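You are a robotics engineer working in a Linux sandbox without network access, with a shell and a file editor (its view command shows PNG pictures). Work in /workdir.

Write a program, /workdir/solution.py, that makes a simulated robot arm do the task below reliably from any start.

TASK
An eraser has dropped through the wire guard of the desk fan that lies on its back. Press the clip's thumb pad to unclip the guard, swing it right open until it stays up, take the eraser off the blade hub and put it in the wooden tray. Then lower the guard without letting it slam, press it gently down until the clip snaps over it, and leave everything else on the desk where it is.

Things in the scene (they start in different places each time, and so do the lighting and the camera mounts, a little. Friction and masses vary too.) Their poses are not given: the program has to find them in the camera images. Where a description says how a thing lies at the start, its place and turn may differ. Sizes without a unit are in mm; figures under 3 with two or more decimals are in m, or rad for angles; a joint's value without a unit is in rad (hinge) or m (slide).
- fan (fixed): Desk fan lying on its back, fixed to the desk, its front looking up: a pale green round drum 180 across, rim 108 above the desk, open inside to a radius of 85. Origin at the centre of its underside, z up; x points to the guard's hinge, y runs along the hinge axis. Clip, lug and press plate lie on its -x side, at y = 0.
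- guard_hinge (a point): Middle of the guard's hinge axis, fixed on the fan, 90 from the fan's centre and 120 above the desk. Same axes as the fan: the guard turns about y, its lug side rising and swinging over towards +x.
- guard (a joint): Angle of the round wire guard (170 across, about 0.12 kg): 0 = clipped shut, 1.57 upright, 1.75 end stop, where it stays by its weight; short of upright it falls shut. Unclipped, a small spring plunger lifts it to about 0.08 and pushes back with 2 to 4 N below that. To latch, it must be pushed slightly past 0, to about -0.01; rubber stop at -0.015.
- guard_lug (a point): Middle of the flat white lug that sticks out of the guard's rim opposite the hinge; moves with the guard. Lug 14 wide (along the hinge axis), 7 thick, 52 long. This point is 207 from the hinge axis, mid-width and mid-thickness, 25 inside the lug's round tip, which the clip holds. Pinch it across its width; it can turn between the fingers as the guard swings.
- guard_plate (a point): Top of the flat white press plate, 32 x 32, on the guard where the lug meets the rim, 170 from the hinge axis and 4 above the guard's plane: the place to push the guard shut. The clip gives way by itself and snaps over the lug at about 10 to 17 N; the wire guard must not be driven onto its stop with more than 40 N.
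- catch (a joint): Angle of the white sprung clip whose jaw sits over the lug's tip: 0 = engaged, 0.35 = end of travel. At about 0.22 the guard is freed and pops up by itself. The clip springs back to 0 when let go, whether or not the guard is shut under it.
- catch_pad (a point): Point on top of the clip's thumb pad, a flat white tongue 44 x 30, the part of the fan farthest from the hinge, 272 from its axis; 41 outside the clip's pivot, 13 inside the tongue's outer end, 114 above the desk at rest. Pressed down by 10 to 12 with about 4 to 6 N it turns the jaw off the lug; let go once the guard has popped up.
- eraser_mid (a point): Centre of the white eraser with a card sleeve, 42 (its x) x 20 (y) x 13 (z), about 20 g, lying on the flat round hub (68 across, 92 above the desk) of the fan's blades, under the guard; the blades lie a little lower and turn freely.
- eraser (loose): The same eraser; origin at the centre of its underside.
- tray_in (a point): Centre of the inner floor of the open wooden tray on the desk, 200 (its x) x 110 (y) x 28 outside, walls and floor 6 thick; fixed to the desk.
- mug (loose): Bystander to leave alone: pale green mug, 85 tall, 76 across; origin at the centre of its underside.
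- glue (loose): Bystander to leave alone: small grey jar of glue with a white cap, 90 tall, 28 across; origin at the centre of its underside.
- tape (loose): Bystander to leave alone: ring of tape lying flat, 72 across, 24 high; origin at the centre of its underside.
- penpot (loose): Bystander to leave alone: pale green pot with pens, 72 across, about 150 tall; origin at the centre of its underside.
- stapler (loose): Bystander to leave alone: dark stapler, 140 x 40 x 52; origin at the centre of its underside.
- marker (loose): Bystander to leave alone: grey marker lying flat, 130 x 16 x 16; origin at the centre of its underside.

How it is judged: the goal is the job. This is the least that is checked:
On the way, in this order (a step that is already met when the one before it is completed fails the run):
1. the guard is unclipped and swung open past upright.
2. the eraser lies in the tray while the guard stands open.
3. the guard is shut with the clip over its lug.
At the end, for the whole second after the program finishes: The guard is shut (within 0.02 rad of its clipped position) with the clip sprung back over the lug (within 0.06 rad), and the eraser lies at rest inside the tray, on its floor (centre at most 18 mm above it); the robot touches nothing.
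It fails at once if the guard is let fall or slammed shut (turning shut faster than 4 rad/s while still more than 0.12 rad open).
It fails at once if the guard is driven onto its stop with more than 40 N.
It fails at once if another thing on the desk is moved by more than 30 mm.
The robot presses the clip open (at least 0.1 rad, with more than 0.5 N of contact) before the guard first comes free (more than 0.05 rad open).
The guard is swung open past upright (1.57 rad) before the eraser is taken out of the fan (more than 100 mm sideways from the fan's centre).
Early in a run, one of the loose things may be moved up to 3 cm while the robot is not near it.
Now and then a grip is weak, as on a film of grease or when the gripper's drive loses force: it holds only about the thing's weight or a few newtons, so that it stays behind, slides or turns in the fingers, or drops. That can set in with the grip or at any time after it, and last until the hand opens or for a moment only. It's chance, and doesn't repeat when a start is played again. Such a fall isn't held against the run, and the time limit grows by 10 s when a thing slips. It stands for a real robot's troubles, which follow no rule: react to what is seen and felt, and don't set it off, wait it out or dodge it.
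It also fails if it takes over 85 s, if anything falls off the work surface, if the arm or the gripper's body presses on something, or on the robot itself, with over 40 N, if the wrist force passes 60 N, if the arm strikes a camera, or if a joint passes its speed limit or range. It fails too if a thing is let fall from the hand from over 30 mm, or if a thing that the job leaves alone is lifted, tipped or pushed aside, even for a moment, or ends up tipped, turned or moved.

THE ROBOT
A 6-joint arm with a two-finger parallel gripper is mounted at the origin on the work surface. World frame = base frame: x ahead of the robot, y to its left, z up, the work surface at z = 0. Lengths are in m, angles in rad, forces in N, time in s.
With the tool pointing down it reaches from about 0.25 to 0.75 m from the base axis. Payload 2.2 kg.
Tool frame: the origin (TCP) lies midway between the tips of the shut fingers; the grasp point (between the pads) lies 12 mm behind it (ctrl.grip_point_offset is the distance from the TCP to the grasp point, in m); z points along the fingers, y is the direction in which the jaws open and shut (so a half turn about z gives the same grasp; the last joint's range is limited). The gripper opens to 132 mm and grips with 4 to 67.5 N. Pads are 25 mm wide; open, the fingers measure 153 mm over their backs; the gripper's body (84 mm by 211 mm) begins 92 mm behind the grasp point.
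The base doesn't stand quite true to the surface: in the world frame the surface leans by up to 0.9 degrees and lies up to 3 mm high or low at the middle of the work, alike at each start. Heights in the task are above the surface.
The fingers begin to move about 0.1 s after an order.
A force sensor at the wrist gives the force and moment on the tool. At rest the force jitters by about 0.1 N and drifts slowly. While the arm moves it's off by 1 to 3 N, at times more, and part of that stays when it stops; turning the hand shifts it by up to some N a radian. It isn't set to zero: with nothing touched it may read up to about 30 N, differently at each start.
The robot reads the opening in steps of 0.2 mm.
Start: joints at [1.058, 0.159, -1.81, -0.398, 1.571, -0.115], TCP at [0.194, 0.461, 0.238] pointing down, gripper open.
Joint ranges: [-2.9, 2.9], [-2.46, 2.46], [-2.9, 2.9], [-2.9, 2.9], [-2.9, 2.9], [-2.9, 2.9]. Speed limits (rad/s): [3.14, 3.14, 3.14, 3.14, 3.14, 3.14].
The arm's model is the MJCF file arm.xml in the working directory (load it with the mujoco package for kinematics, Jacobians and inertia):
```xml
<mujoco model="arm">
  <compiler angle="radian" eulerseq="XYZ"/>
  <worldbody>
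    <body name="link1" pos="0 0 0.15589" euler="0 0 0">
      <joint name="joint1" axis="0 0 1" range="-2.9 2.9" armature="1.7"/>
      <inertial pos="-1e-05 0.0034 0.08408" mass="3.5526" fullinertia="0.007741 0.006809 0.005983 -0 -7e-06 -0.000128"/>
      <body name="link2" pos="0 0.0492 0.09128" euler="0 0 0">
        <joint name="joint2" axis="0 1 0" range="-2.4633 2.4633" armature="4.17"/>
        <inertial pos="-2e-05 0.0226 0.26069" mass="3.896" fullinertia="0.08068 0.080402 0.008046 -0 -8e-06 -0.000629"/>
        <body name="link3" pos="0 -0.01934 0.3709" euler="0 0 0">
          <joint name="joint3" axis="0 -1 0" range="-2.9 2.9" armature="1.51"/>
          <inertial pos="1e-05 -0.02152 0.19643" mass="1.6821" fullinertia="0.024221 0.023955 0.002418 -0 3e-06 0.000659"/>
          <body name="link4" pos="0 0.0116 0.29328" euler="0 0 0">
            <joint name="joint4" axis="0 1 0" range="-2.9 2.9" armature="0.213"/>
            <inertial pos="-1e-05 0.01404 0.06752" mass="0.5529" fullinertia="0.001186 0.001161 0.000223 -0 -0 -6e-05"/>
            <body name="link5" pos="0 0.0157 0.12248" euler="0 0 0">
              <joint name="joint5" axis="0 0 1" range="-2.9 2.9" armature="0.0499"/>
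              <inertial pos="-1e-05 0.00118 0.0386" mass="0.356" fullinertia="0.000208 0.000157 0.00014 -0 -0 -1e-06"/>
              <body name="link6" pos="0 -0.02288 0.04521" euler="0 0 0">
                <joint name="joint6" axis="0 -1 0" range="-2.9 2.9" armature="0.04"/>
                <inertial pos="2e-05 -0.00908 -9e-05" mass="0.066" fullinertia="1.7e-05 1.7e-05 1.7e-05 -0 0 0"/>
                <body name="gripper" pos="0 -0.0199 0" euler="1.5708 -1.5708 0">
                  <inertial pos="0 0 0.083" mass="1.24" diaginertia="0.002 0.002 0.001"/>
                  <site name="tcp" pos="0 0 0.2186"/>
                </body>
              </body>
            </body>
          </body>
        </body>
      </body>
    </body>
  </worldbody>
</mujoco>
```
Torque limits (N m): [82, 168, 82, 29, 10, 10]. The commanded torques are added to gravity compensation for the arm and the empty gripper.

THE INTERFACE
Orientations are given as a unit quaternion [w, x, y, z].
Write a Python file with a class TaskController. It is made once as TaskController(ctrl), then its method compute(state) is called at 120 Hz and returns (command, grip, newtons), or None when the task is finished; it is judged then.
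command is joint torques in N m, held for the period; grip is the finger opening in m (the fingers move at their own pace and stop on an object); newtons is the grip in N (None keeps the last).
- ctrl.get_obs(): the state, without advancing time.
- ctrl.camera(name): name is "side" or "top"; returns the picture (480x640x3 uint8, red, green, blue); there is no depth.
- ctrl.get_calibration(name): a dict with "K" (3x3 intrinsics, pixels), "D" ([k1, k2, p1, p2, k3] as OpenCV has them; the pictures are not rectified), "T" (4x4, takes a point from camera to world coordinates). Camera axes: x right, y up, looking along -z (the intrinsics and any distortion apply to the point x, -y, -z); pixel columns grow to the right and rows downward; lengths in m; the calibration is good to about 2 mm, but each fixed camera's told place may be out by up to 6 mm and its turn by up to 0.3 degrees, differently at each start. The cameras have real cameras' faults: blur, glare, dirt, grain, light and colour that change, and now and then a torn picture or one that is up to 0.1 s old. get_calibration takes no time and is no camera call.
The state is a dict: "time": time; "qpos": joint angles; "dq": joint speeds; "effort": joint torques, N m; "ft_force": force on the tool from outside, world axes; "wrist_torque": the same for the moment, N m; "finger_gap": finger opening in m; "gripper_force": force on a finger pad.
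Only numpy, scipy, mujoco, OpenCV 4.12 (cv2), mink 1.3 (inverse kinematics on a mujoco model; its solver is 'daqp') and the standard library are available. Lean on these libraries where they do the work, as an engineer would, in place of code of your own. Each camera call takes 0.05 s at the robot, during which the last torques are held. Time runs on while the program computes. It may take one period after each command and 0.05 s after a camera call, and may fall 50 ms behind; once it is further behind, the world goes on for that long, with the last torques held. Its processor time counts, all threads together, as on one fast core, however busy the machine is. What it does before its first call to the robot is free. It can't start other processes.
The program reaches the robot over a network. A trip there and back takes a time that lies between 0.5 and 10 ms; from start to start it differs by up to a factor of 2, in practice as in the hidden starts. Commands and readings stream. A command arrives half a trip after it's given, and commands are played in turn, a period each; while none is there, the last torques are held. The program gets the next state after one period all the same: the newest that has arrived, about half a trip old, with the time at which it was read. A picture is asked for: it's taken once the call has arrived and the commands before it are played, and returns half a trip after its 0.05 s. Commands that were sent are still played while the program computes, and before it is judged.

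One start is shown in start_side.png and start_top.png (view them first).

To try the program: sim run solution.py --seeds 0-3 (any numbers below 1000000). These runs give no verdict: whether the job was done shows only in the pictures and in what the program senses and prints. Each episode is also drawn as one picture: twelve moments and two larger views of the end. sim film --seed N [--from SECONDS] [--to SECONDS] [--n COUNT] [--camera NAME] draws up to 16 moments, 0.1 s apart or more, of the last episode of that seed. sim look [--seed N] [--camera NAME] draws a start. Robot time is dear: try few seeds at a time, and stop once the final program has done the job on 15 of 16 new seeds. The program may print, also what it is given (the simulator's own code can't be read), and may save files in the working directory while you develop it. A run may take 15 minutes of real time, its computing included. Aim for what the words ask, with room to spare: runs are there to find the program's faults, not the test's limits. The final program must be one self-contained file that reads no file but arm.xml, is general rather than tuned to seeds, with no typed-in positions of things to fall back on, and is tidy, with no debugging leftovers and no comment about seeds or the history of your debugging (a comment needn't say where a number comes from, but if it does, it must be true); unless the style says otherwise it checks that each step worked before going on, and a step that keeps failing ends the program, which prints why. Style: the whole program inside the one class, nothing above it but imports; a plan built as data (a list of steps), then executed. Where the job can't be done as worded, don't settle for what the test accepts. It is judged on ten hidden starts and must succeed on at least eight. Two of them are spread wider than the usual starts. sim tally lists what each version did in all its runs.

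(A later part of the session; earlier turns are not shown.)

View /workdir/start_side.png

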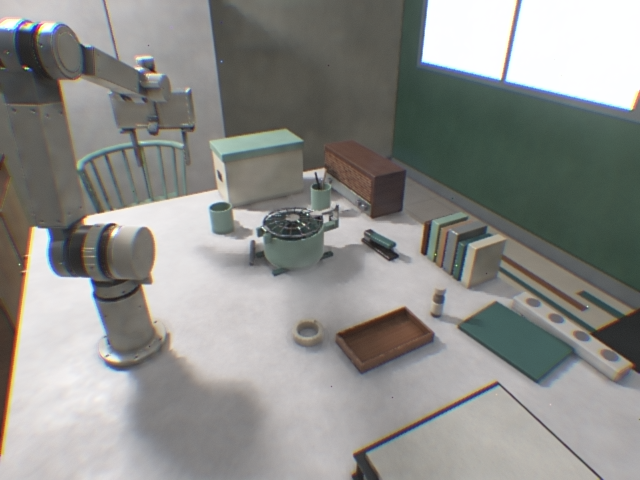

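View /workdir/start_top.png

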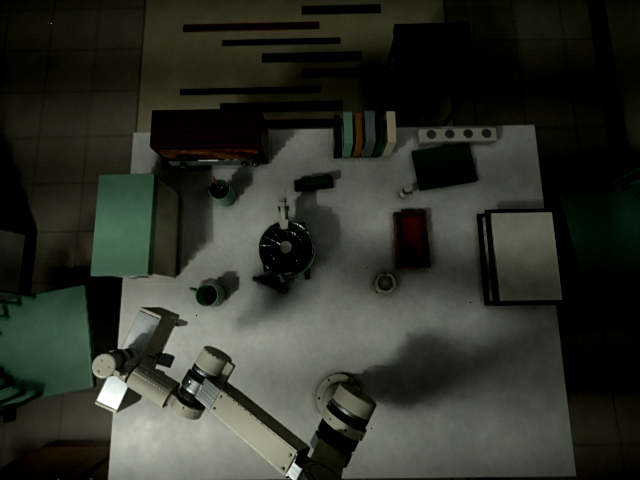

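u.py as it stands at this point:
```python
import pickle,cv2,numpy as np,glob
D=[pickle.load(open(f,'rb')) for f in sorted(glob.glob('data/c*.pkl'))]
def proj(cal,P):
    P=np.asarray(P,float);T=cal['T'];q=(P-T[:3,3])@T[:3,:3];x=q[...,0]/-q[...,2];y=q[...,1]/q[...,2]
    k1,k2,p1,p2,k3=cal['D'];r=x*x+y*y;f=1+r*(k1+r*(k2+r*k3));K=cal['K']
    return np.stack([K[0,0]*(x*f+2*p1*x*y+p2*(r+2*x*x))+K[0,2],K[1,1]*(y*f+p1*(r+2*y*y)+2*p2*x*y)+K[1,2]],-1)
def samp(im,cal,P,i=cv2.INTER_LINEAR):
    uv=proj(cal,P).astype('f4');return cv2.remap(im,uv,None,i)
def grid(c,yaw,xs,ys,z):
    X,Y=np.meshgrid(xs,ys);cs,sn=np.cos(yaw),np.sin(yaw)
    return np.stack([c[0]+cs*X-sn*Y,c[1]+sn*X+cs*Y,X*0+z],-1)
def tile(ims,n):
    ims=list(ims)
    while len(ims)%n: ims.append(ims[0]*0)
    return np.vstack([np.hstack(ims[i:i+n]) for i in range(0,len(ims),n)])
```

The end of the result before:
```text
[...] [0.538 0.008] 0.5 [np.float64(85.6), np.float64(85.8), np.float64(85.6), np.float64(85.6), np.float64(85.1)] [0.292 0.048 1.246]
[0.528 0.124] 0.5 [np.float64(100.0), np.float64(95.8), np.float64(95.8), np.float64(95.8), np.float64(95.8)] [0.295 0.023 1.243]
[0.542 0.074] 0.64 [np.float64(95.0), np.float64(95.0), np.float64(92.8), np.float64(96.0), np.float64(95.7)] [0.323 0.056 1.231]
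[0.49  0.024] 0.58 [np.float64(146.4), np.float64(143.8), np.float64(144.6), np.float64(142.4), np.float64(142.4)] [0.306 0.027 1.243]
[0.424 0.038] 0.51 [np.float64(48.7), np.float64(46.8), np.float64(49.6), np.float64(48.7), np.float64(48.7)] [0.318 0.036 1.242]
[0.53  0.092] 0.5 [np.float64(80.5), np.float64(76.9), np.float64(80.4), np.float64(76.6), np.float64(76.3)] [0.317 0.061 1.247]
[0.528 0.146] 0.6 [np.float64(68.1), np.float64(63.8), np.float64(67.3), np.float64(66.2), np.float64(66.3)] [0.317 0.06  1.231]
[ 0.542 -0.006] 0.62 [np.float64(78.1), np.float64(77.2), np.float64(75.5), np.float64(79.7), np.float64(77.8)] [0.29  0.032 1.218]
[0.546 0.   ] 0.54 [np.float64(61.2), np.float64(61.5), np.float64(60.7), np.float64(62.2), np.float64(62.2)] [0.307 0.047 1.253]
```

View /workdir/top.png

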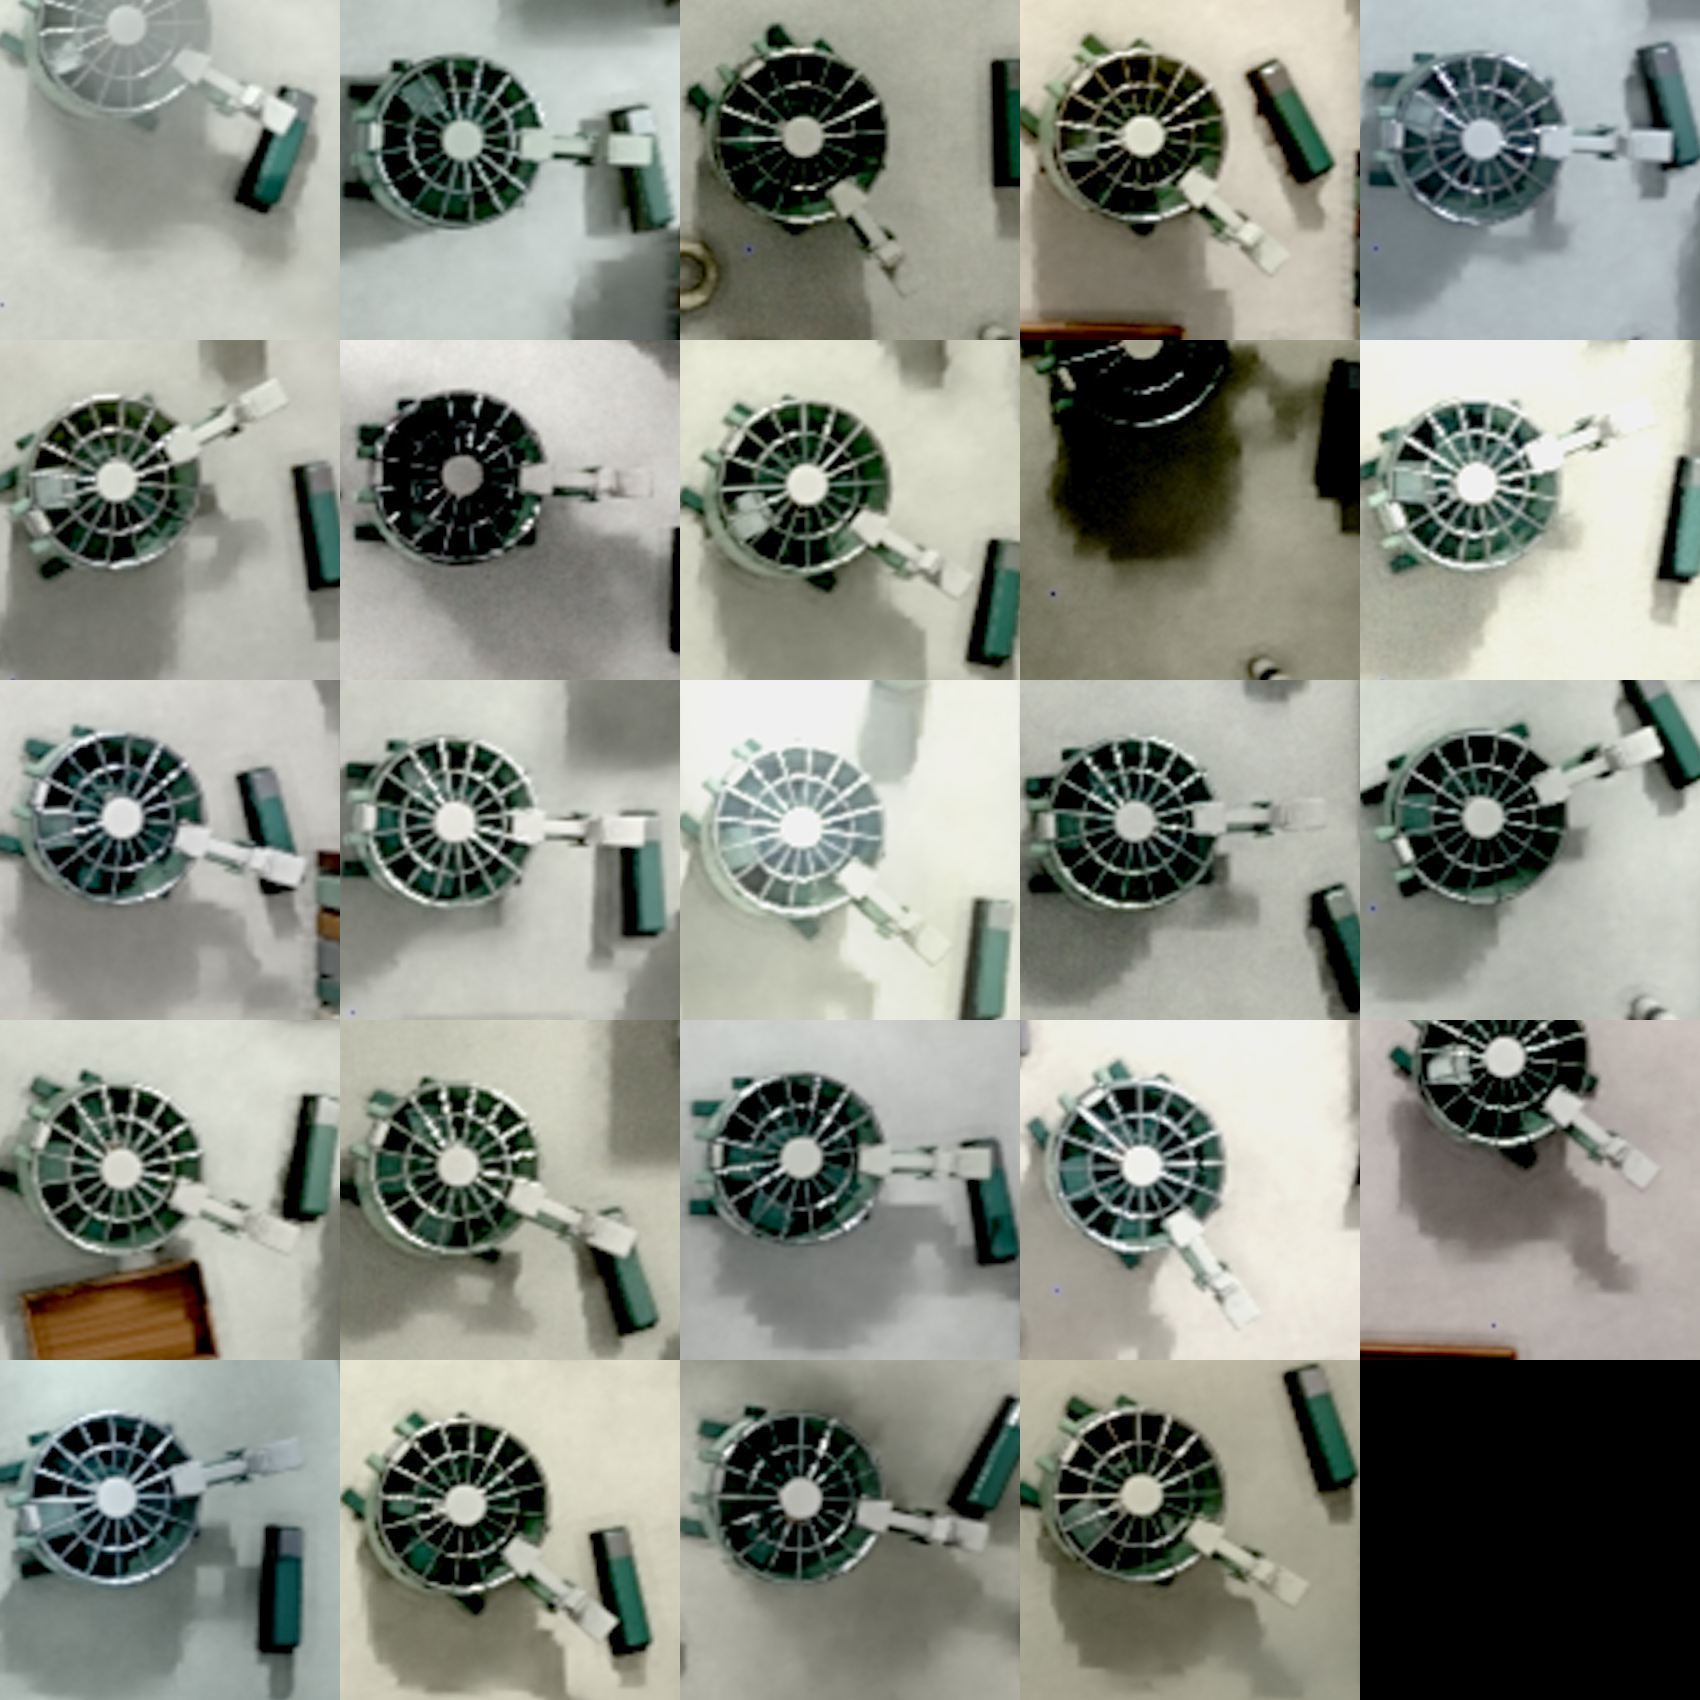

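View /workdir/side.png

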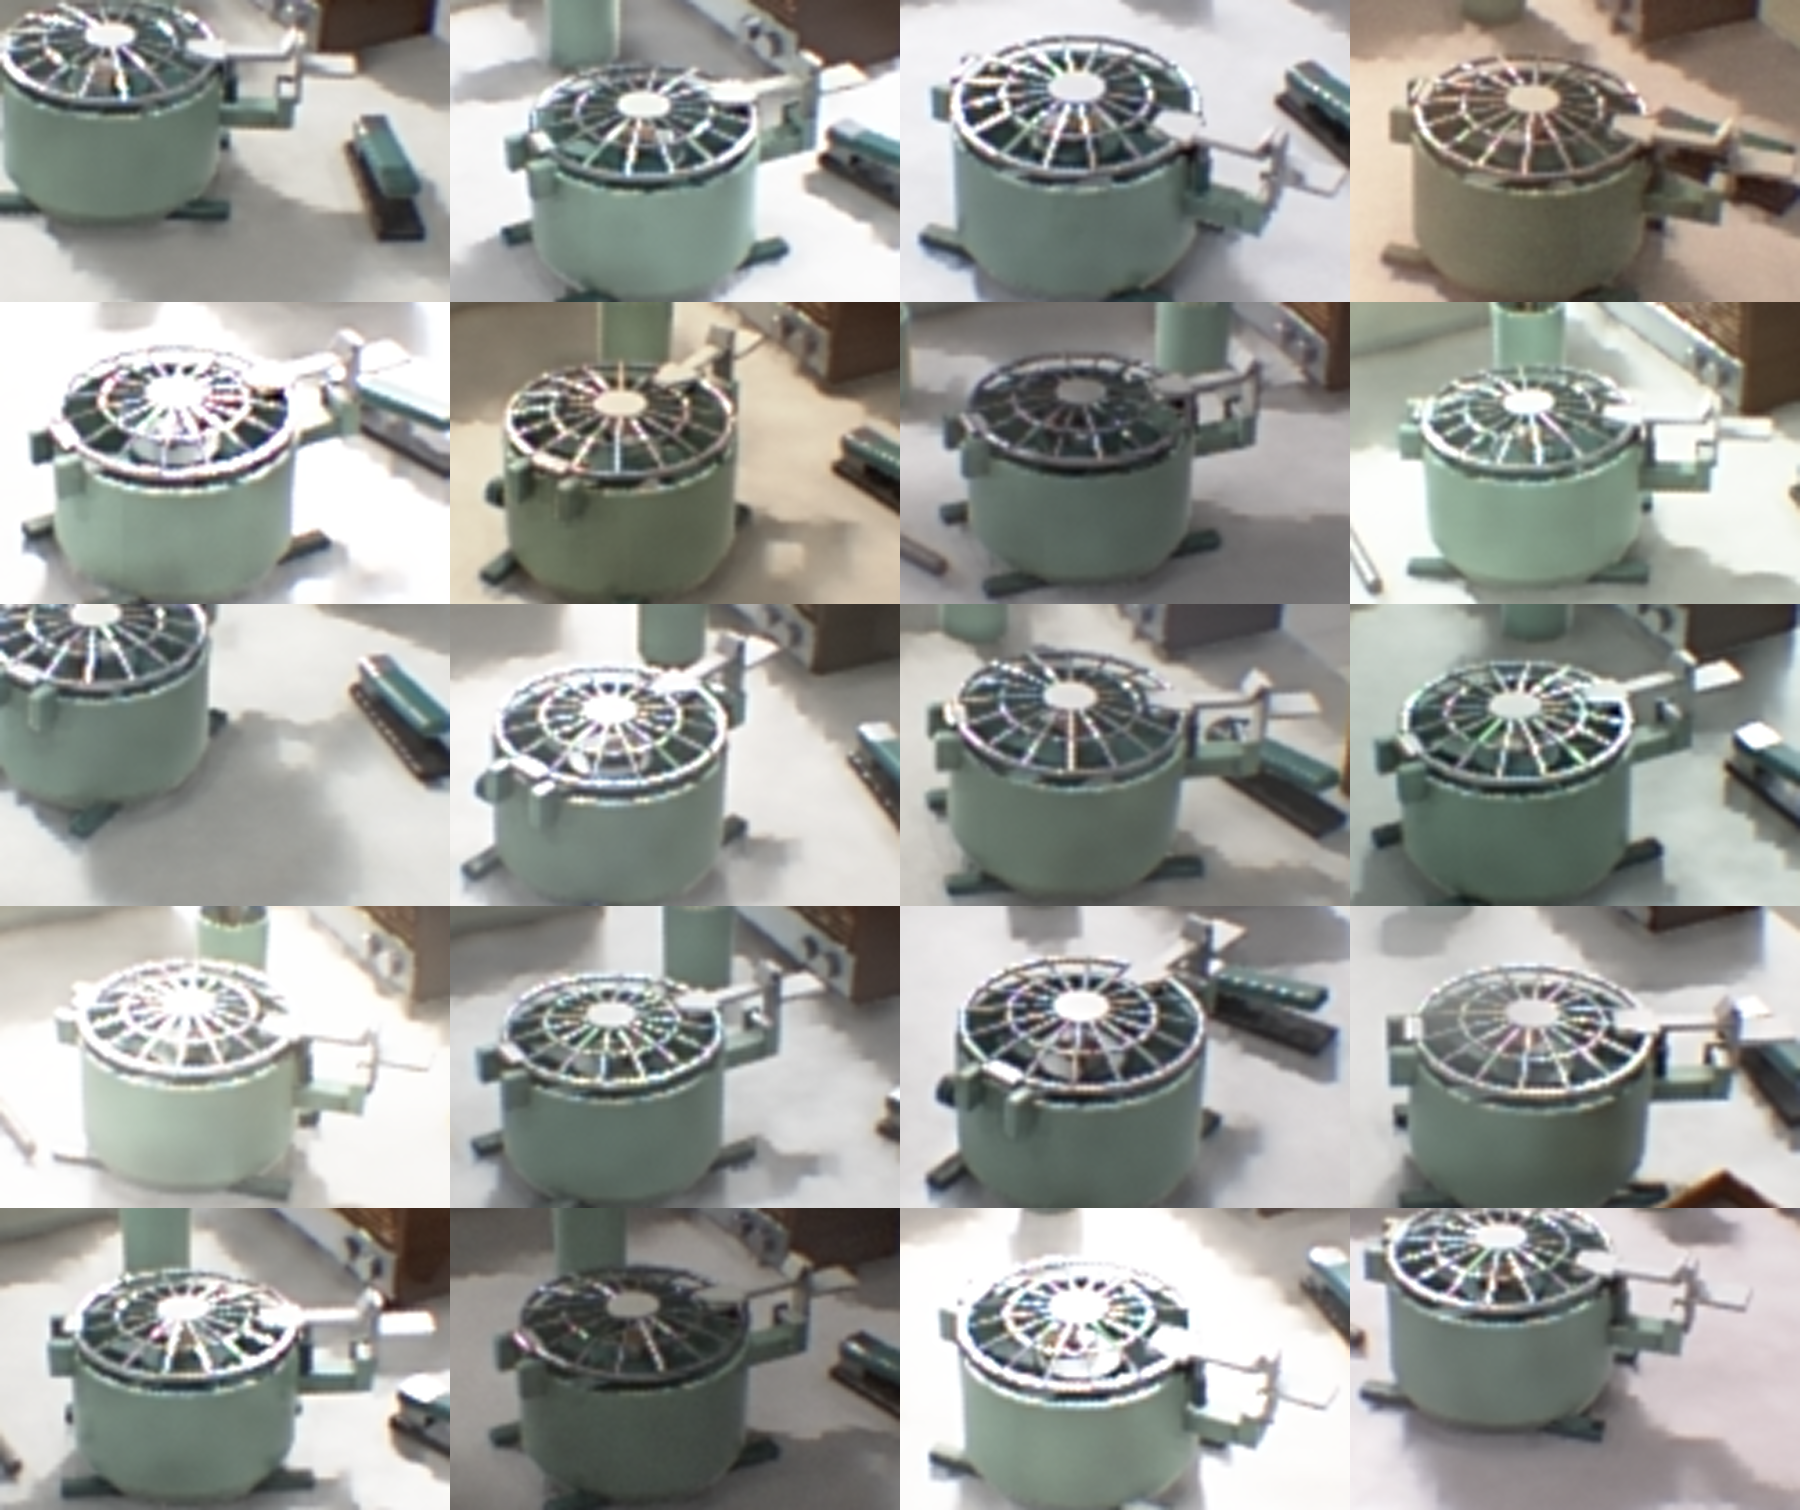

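```bash
cd /workdir; cat > f.py <<'E'
from u import *
from scipy import optimize,ndimage
import time
def detail(im):
    g=np.sqrt(im.mean(2)+4).astype('f4');h=g-cv2.GaussianBlur(g,(0,0),5)
    s=np.sqrt(cv2.GaussianBlur(h*h,(0,0),8))
    return h/(s+.15)
R,A=np.meshgrid(np.arange(.003,.096,.002),np.arange(256)*2*np.pi/256,indexing='ij')
def model(p):
    zb,zm,zr,rb,rm,rr=p
    X,Y=R*np.cos(A),R*np.sin(A);soft=lambda d:1/(1+np.exp(np.clip(d/.0012,-30,30)))
    wire=lambda d:np.exp(-(d/.002)**2)
    sp=R*((A+np.pi/16)%(np.pi/8)-np.pi/16)
    T=np.maximum.reduce([soft(R-rb),.5*wire(sp)*(R<rr),.35*wire(R-rm),.4*wire(R-rr),soft(np.maximum(abs(X+.08),abs(Y))-.016)])
    W=R**.5*(R<rr+.002);T=T-(T*W).sum()/W.sum()
    return T,W,np.interp(R,[rb,rm,rr],[zb,zm,zr])
def score(g,cal,c,M):
    T,W,Z=M
    S=samp(g,cal,np.stack([c[0]+R*np.cos(A),c[1]+R*np.sin(A),Z],-1));S=S-(S*W).sum()/W.sum()
    f=(np.fft.rfft(S*W)*np.fft.rfft(T).conj()).sum(0);cc=np.fft.irfft(f,2048)*8/np.sqrt((S*S*W).sum()*(T*T*W).sum());k=cc.argmax()
    return cc[k],k*2*np.pi/2048
def cands(g,cal,z):
    xs=np.arange(.25,.8,.002);ys=np.arange(-.4,.45,.002)
    G=samp(g,cal,grid((0,0),0,xs,ys,z));r=np.hypot(*np.mgrid[-18:19,-18:19])*.002
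    k=(r<.018)/(r<.018).sum()-((r>.022)&(r<.036))/((r>.022)&(r<.036)).sum()
    F=cv2.filter2D(G,-1,k);i,j=np.nonzero(F==cv2.dilate(F,np.ones((15,15))));o=np.argsort(-F[i,j])[:12]
    return np.c_[xs[j[o]],ys[i[o]]]
def fit(g,cal,c,M):
    r=optimize.minimize(lambda c:-score(g,cal,c,M)[0],c,method='Nelder-Mead',options=dict(initial_simplex=c+np.array([[0,0],[.003,0],[0,.003]]),xatol=2e-4,fatol=1e-3))
    return r.x,*score(g,cal,r.x,M)
if __name__=='__main__':
  p=np.array([.142,.135,.12,.019,.052,.085])
  G=[{n:detail(np.mean(d[n],0)) for n in('top','side')} for d in D]
  for it in range(3):
    M=model(p);out=[]
    for d,g in zip(D,G):
        o={}
        for n in g:
            cs=cands(g[n],d['cal'][n],p[0]);s=[score(g[n],d['cal'][n],c,M)[0] for c in cs];k=np.argmax(s)
            o[n]=fit(g[n],d['cal'][n],cs[k],M)+(k,sorted(s)[-2])
        out.append(o)
        if it==2:print(*[f"{o[n][0].round(4)} s{o[n][1]:.2f} y{np.degrees(o[n][2]):.1f} k{o[n][3]} 2nd{o[n][4]:.2f} |" for n in o],((o['top'][0]-o['side'][0])*1e3).round(1))
    print(np.median([o['top'][0]-o['side'][0] for o in out],0))
    def tot(q):
        M=model(np.r_[p[0],q]);return -sum(score(g[n],d['cal'][n],o[n][0],M)[0] for d,g,o in zip(D,G,out) for n in g)
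    r=optimize.minimize(tot,p[1:],method='Nelder-Mead',options=dict(initial_simplex=p[1:]+np.r_[np.zeros((1,5)),np.eye(5)*.003],xatol=3e-4,fatol=.02));p[1:]=r.x;print(p,r.fun)
  pickle.dump(out,open('fans.pkl','wb'))
  ims=[]
  for z in(.075,.12,.14):
    ims.append(np.mean([samp(np.mean(d['top'],0).astype('f4')/np.mean(d['top']),d['cal']['top'],grid(o['top'][0],o['top'][2],np.arange(-.22,.13,.0004),np.arange(.1,-.1,-.0004),z),cv2.INTER_CUBIC) for d,o in zip(D,out)],0))
  a=np.vstack(ims);cv2.imwrite('z.png',(255*(a/a.max()).clip(0)**.7)[...,::-1])
E
OMP_NUM_THREADS=1 python f.py
```

View /workdir/z.png

```text
[0.00902584 0.00855024]
[0.142      0.13656439 0.12811964 0.020744   0.05085116 0.07299991] -30.110567457928962
[0.00844119 0.02097954]
[0.142      0.15129713 0.14157161 0.02122983 0.04857554 0.02381838] -41.96246561974591
[0.5458 0.1535] s0.96 y4.7 k0 2nd0.68 | [0.531  0.1297] s0.89 y2.5 k0 2nd0.74 | [14.8 23.9]
[0.5482 0.0955] s0.94 y7.9 k0 2nd0.63 | [0.5463 0.0623] s0.93 y4.7 k0 2nd0.75 | [ 2.  33.2]
[ 0.48  -0.015] s0.91 y4.0 k0 2nd0.66 | [ 0.4766 -0.0254] s0.87 y4.2 k1 2nd0.72 | [ 3.4 10.4]
[0.5569 0.0188] s0.92 y14.6 k0 2nd0.68 | [ 0.5494 -0.006 ] s0.92 y14.6 k0 2nd0.73 | [ 7.5 24.8]
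[ 0.5168 -0.0117] s0.93 y8.6 k0 2nd0.73 | [ 0.6611 -0.2977] s0.63 y13.9 k7 2nd0.59 | [-144.4  286. ]
[0.5112 0.0948] s0.91 y16.7 k0 2nd0.76 | [0.5008 0.073 ] s0.92 y18.8 k0 2nd0.74 | [10.4 21.9]
[0.4947 0.1252] s0.96 y10.2 k0 2nd0.63 | [0.4951 0.1134] s0.91 y6.7 k0 2nd0.61 | [-0.3 11.8]
[0.5347 0.1543] s0.93 y1.8 k0 2nd0.71 | [0.5249 0.1404] s0.89 y2.1 k0 2nd0.73 | [ 9.8 13.9]
[0.5126 0.116 ] s0.92 y17.2 k0 2nd0.84 | [0.5044 0.094 ] s0.91 y14.8 k0 2nd0.74 | [ 8.2 22. ]
[0.5187 0.0786] s0.91 y12.0 k0 2nd0.67 | [0.4988 0.0602] s0.86 y10.9 k0 2nd0.69 | [19.9 18.4]
[0.5816 0.0368] s0.93 y16.2 k0 2nd0.75 | [0.5713 0.0279] s0.94 y17.9 k0 2nd0.77 | [10.3  8.9]
[0.5212 0.0683] s0.90 y8.4 k0 2nd0.65 | [0.5117 0.0537] s0.85 y7.2 k2 2nd0.80 | [ 9.5 14.6]
[0.512  0.1352] s0.85 y14.9 k2 2nd0.68 | [0.5674 0.0616] s0.71 y10.9 k8 2nd0.61 | [-55.4  73.6]
[0.5057 0.134 ] s0.90 y14.6 k1 2nd0.67 | [0.4895 0.1101] s0.91 y14.2 k0 2nd0.79 | [16.2 23.9]
[ 0.5159 -0.0314] s0.94 y12.8 k0 2nd0.74 | [ 0.5062 -0.0578] s0.93 y12.1 k0 2nd0.69 | [ 9.7 26.4]
[5.351e-01 4.000e-04] s0.93 y10.9 k0 2nd0.68 | [ 0.5254 -0.0225] s0.88 y10.5 k2 2nd0.68 | [ 9.8 22.8]
[0.5225 0.1171] s0.90 y10.0 k0 2nd0.75 | [0.6644 0.006 ] s0.82 y20.7 k0 2nd0.76 | [-141.9  111.1]
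[0.5397 0.0765] s0.92 y9.5 k0 2nd0.60 | [0.5356 0.0533] s0.88 y10.7 k0 2nd0.76 | [ 4.1 23.2]
[0.489  0.0189] s0.91 y2.1 k0 2nd0.70 | [ 0.519  -0.0673] s0.70 y7.4 k6 2nd0.64 | [-30.   86.2]
[0.4463 0.1395] s0.93 y18.3 k0 2nd0.74 | [0.4337 0.1157] s0.85 y0.5 k0 2nd0.75 | [12.6 23.8]
[0.5231 0.0948] s0.90 y2.1 k0 2nd0.74 | [0.5133 0.0739] s0.90 y5.8 k0 2nd0.71 | [ 9.8 20.9]
[0.5299 0.1405] s0.89 y16.3 k0 2nd0.69 | [0.51   0.1074] s0.91 y16.3 k0 2nd0.71 | [19.9 33.1]
[ 0.5382 -0.0036] s0.93 y21.8 k0 2nd0.69 | [ 0.5322 -0.0152] s0.91 y1.8 k0 2nd0.58 | [ 6.  11.6]
[0.5439 0.0061] s0.91 y1.9 k0 2nd0.71 | [ 0.5276 -0.0136] s0.93 y3.0 k0 2nd0.71 | [16.3 19.8]
[0.00958968 0.02302702]
[0.142      0.14042132 0.14147172 0.02127885 0.05577684 0.02382681] -42.95381818116639
[ WARN:0@55.415] global loadsave.cpp:1063 imwrite_ Unsupported depth image for selected encoder is fallbacked to CV_8U.
```

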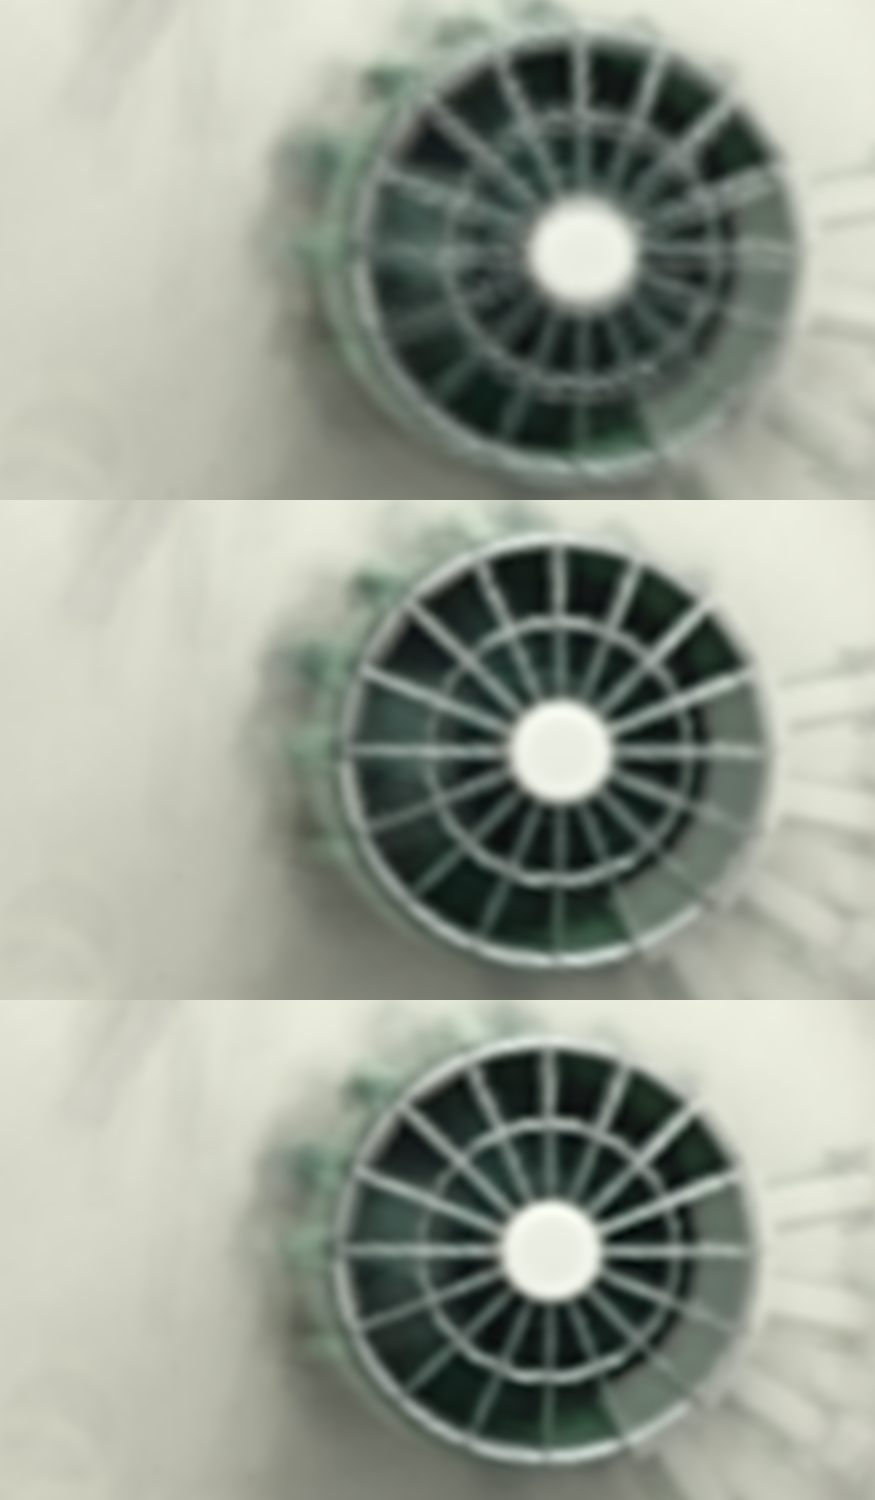

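```bash
cd /workdir; python - <<'E'
s=open('f.py').read()
s=s.replace("p=np.array([.142,.135,.12,.019,.052,.085])","p=np.array([.131,.128,.118,.020,.052,.085])")
s=s.replace("np.r_[p[0],q]","np.r_[p[0],q,p[3:]]").replace("tot,p[1:]","tot,p[1:3]").replace("p[1:]+np.r_[np.zeros((1,5)),np.eye(5)*.003]","p[1:3]+np.r_[np.zeros((1,2)),np.eye(2)*.003]").replace("p[1:]=r.x","p[1:3]=r.x").replace("range(3)","range(1,3)")
s=s.replace("(.075,.12,.14)","(.085,.12)")
open('f.py','w').write(s)
E
OMP_NUM_THREADS=1 python f.py
```

View /workdir/z.png

```text
[ 0.00029314 -0.00449557]
[0.131      0.12626251 0.12343274 0.02       0.052      0.085     ] -29.389518302634855
[0.5492 0.1547] s0.65 y26.9 k0 2nd0.38 | [0.5408 0.1498] s0.59 y140.1 k0 2nd0.44 | [8.4 5. ]
[0.5512 0.0958] s0.69 y165.9 k0 2nd0.42 | [0.5559 0.0796] s0.60 y300.8 k0 2nd0.50 | [-4.7 16.3]
[ 0.4822 -0.0158] s0.69 y115.7 k0 2nd0.46 | [ 0.4843 -0.0108] s0.58 y116.4 k1 2nd0.40 | [-2.2 -5. ]
[0.56   0.0187] s0.71 y126.2 k0 2nd0.39 | [0.5585 0.0107] s0.63 y126.9 k0 2nd0.41 | [1.5 8. ]
[ 0.5188 -0.0127] s0.64 y76.3 k0 2nd0.47 | [0.7094 0.2078] s0.49 y273.5 k5 2nd0.44 | [-190.6 -220.5]
[0.5129 0.0955] s0.64 y197.6 k0 2nd0.45 | [0.5101 0.0912] s0.60 y197.6 k0 2nd0.46 | [2.9 4.3]
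[0.4969 0.1268] s0.67 y167.2 k0 2nd0.41 | [0.6625 0.4386] s0.53 y202.0 k6 2nd0.47 | [-165.6 -311.8]
[0.5373 0.1552] s0.68 y137.1 k0 2nd0.40 | [0.5346 0.1602] s0.60 y137.5 k0 2nd0.44 | [ 2.7 -5. ]
[0.5156 0.1168] s0.62 y107.1 k0 2nd0.46 | [0.5122 0.1115] s0.58 y197.2 k0 2nd0.46 | [3.4 5.4]
[0.5211 0.0793] s0.63 y191.6 k0 2nd0.36 | [0.7096 0.4563] s0.49 y26.5 k4 2nd0.46 | [-188.6 -377. ]
[0.5848 0.0364] s0.67 y107.1 k0 2nd0.41 | [0.5809 0.0436] s0.65 y174.6 k0 2nd0.43 | [ 3.9 -7.1]
[0.5233 0.0684] s0.65 y188.3 k0 2nd0.35 | [0.3127 0.4502] s0.61 y359.8 k1 2nd0.57 | [ 210.6 -381.8]
[0.5142 0.1362] s0.65 y127.8 k3 2nd0.45 | [0.7204 0.2983] s0.41 y94.6 k2 2nd0.39 | [-206.2 -162.1]
[0.5077 0.1351] s0.67 y171.9 k1 2nd0.48 | [0.498  0.1284] s0.55 y284.2 k1 2nd0.50 | [9.8 6.7]
[ 0.5182 -0.0326] s0.69 y214.5 k0 2nd0.43 | [ 0.5156 -0.0418] s0.57 y192.7 k0 2nd0.52 | [2.6 9.2]
[ 5.376e-01 -2.000e-04] s0.65 y168.6 k0 2nd0.43 | [ 0.5341 -0.0066] s0.57 y168.8 k2 2nd0.54 | [3.5 6.4]
[0.525 0.118] s0.64 y145.5 k0 2nd0.40 | [0.6775 0.0233] s0.57 y68.9 k0 2nd0.54 | [-152.6   94.8]
[0.542  0.0768] s0.66 y167.3 k0 2nd0.40 | [0.5452 0.0727] s0.62 y168.8 k0 2nd0.50 | [-3.2  4.1]
[0.491 0.019] s0.65 y114.3 k0 2nd0.41 | [0.7103 0.2145] s0.47 y270.5 k4 2nd0.46 | [-219.4 -195.5]
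[0.448  0.1407] s0.64 y129.7 k0 2nd0.44 | [0.4417 0.1336] s0.56 y197.4 k0 2nd0.46 | [6.3 7.1]
[0.525  0.0948] s0.65 y115.1 k0 2nd0.43 | [0.5227 0.0922] s0.59 y183.7 k0 2nd0.47 | [2.3 2.7]
[0.5318 0.1414] s0.71 y128.3 k0 2nd0.43 | [0.5194 0.1258] s0.58 y129.0 k0 2nd0.45 | [12.4 15.6]
[ 0.5413 -0.0037] s0.70 y156.6 k0 2nd0.40 | [5.419e-01 4.000e-04] s0.60 y179.8 k0 2nd0.48 | [-0.5 -4.1]
[0.5464 0.0059] s0.68 y136.9 k0 2nd0.44 | [0.5371 0.0031] s0.59 y138.7 k0 2nd0.50 | [9.3 2.9]
[0.00246772 0.00348335]
[0.131      0.12655804 0.12331537 0.02       0.052      0.085     ] -29.566239902199783
[ WARN:0@18.992] global loadsave.cpp:1063 imwrite_ Unsupported depth image for selected encoder is fallbacked to CV_8U.
```

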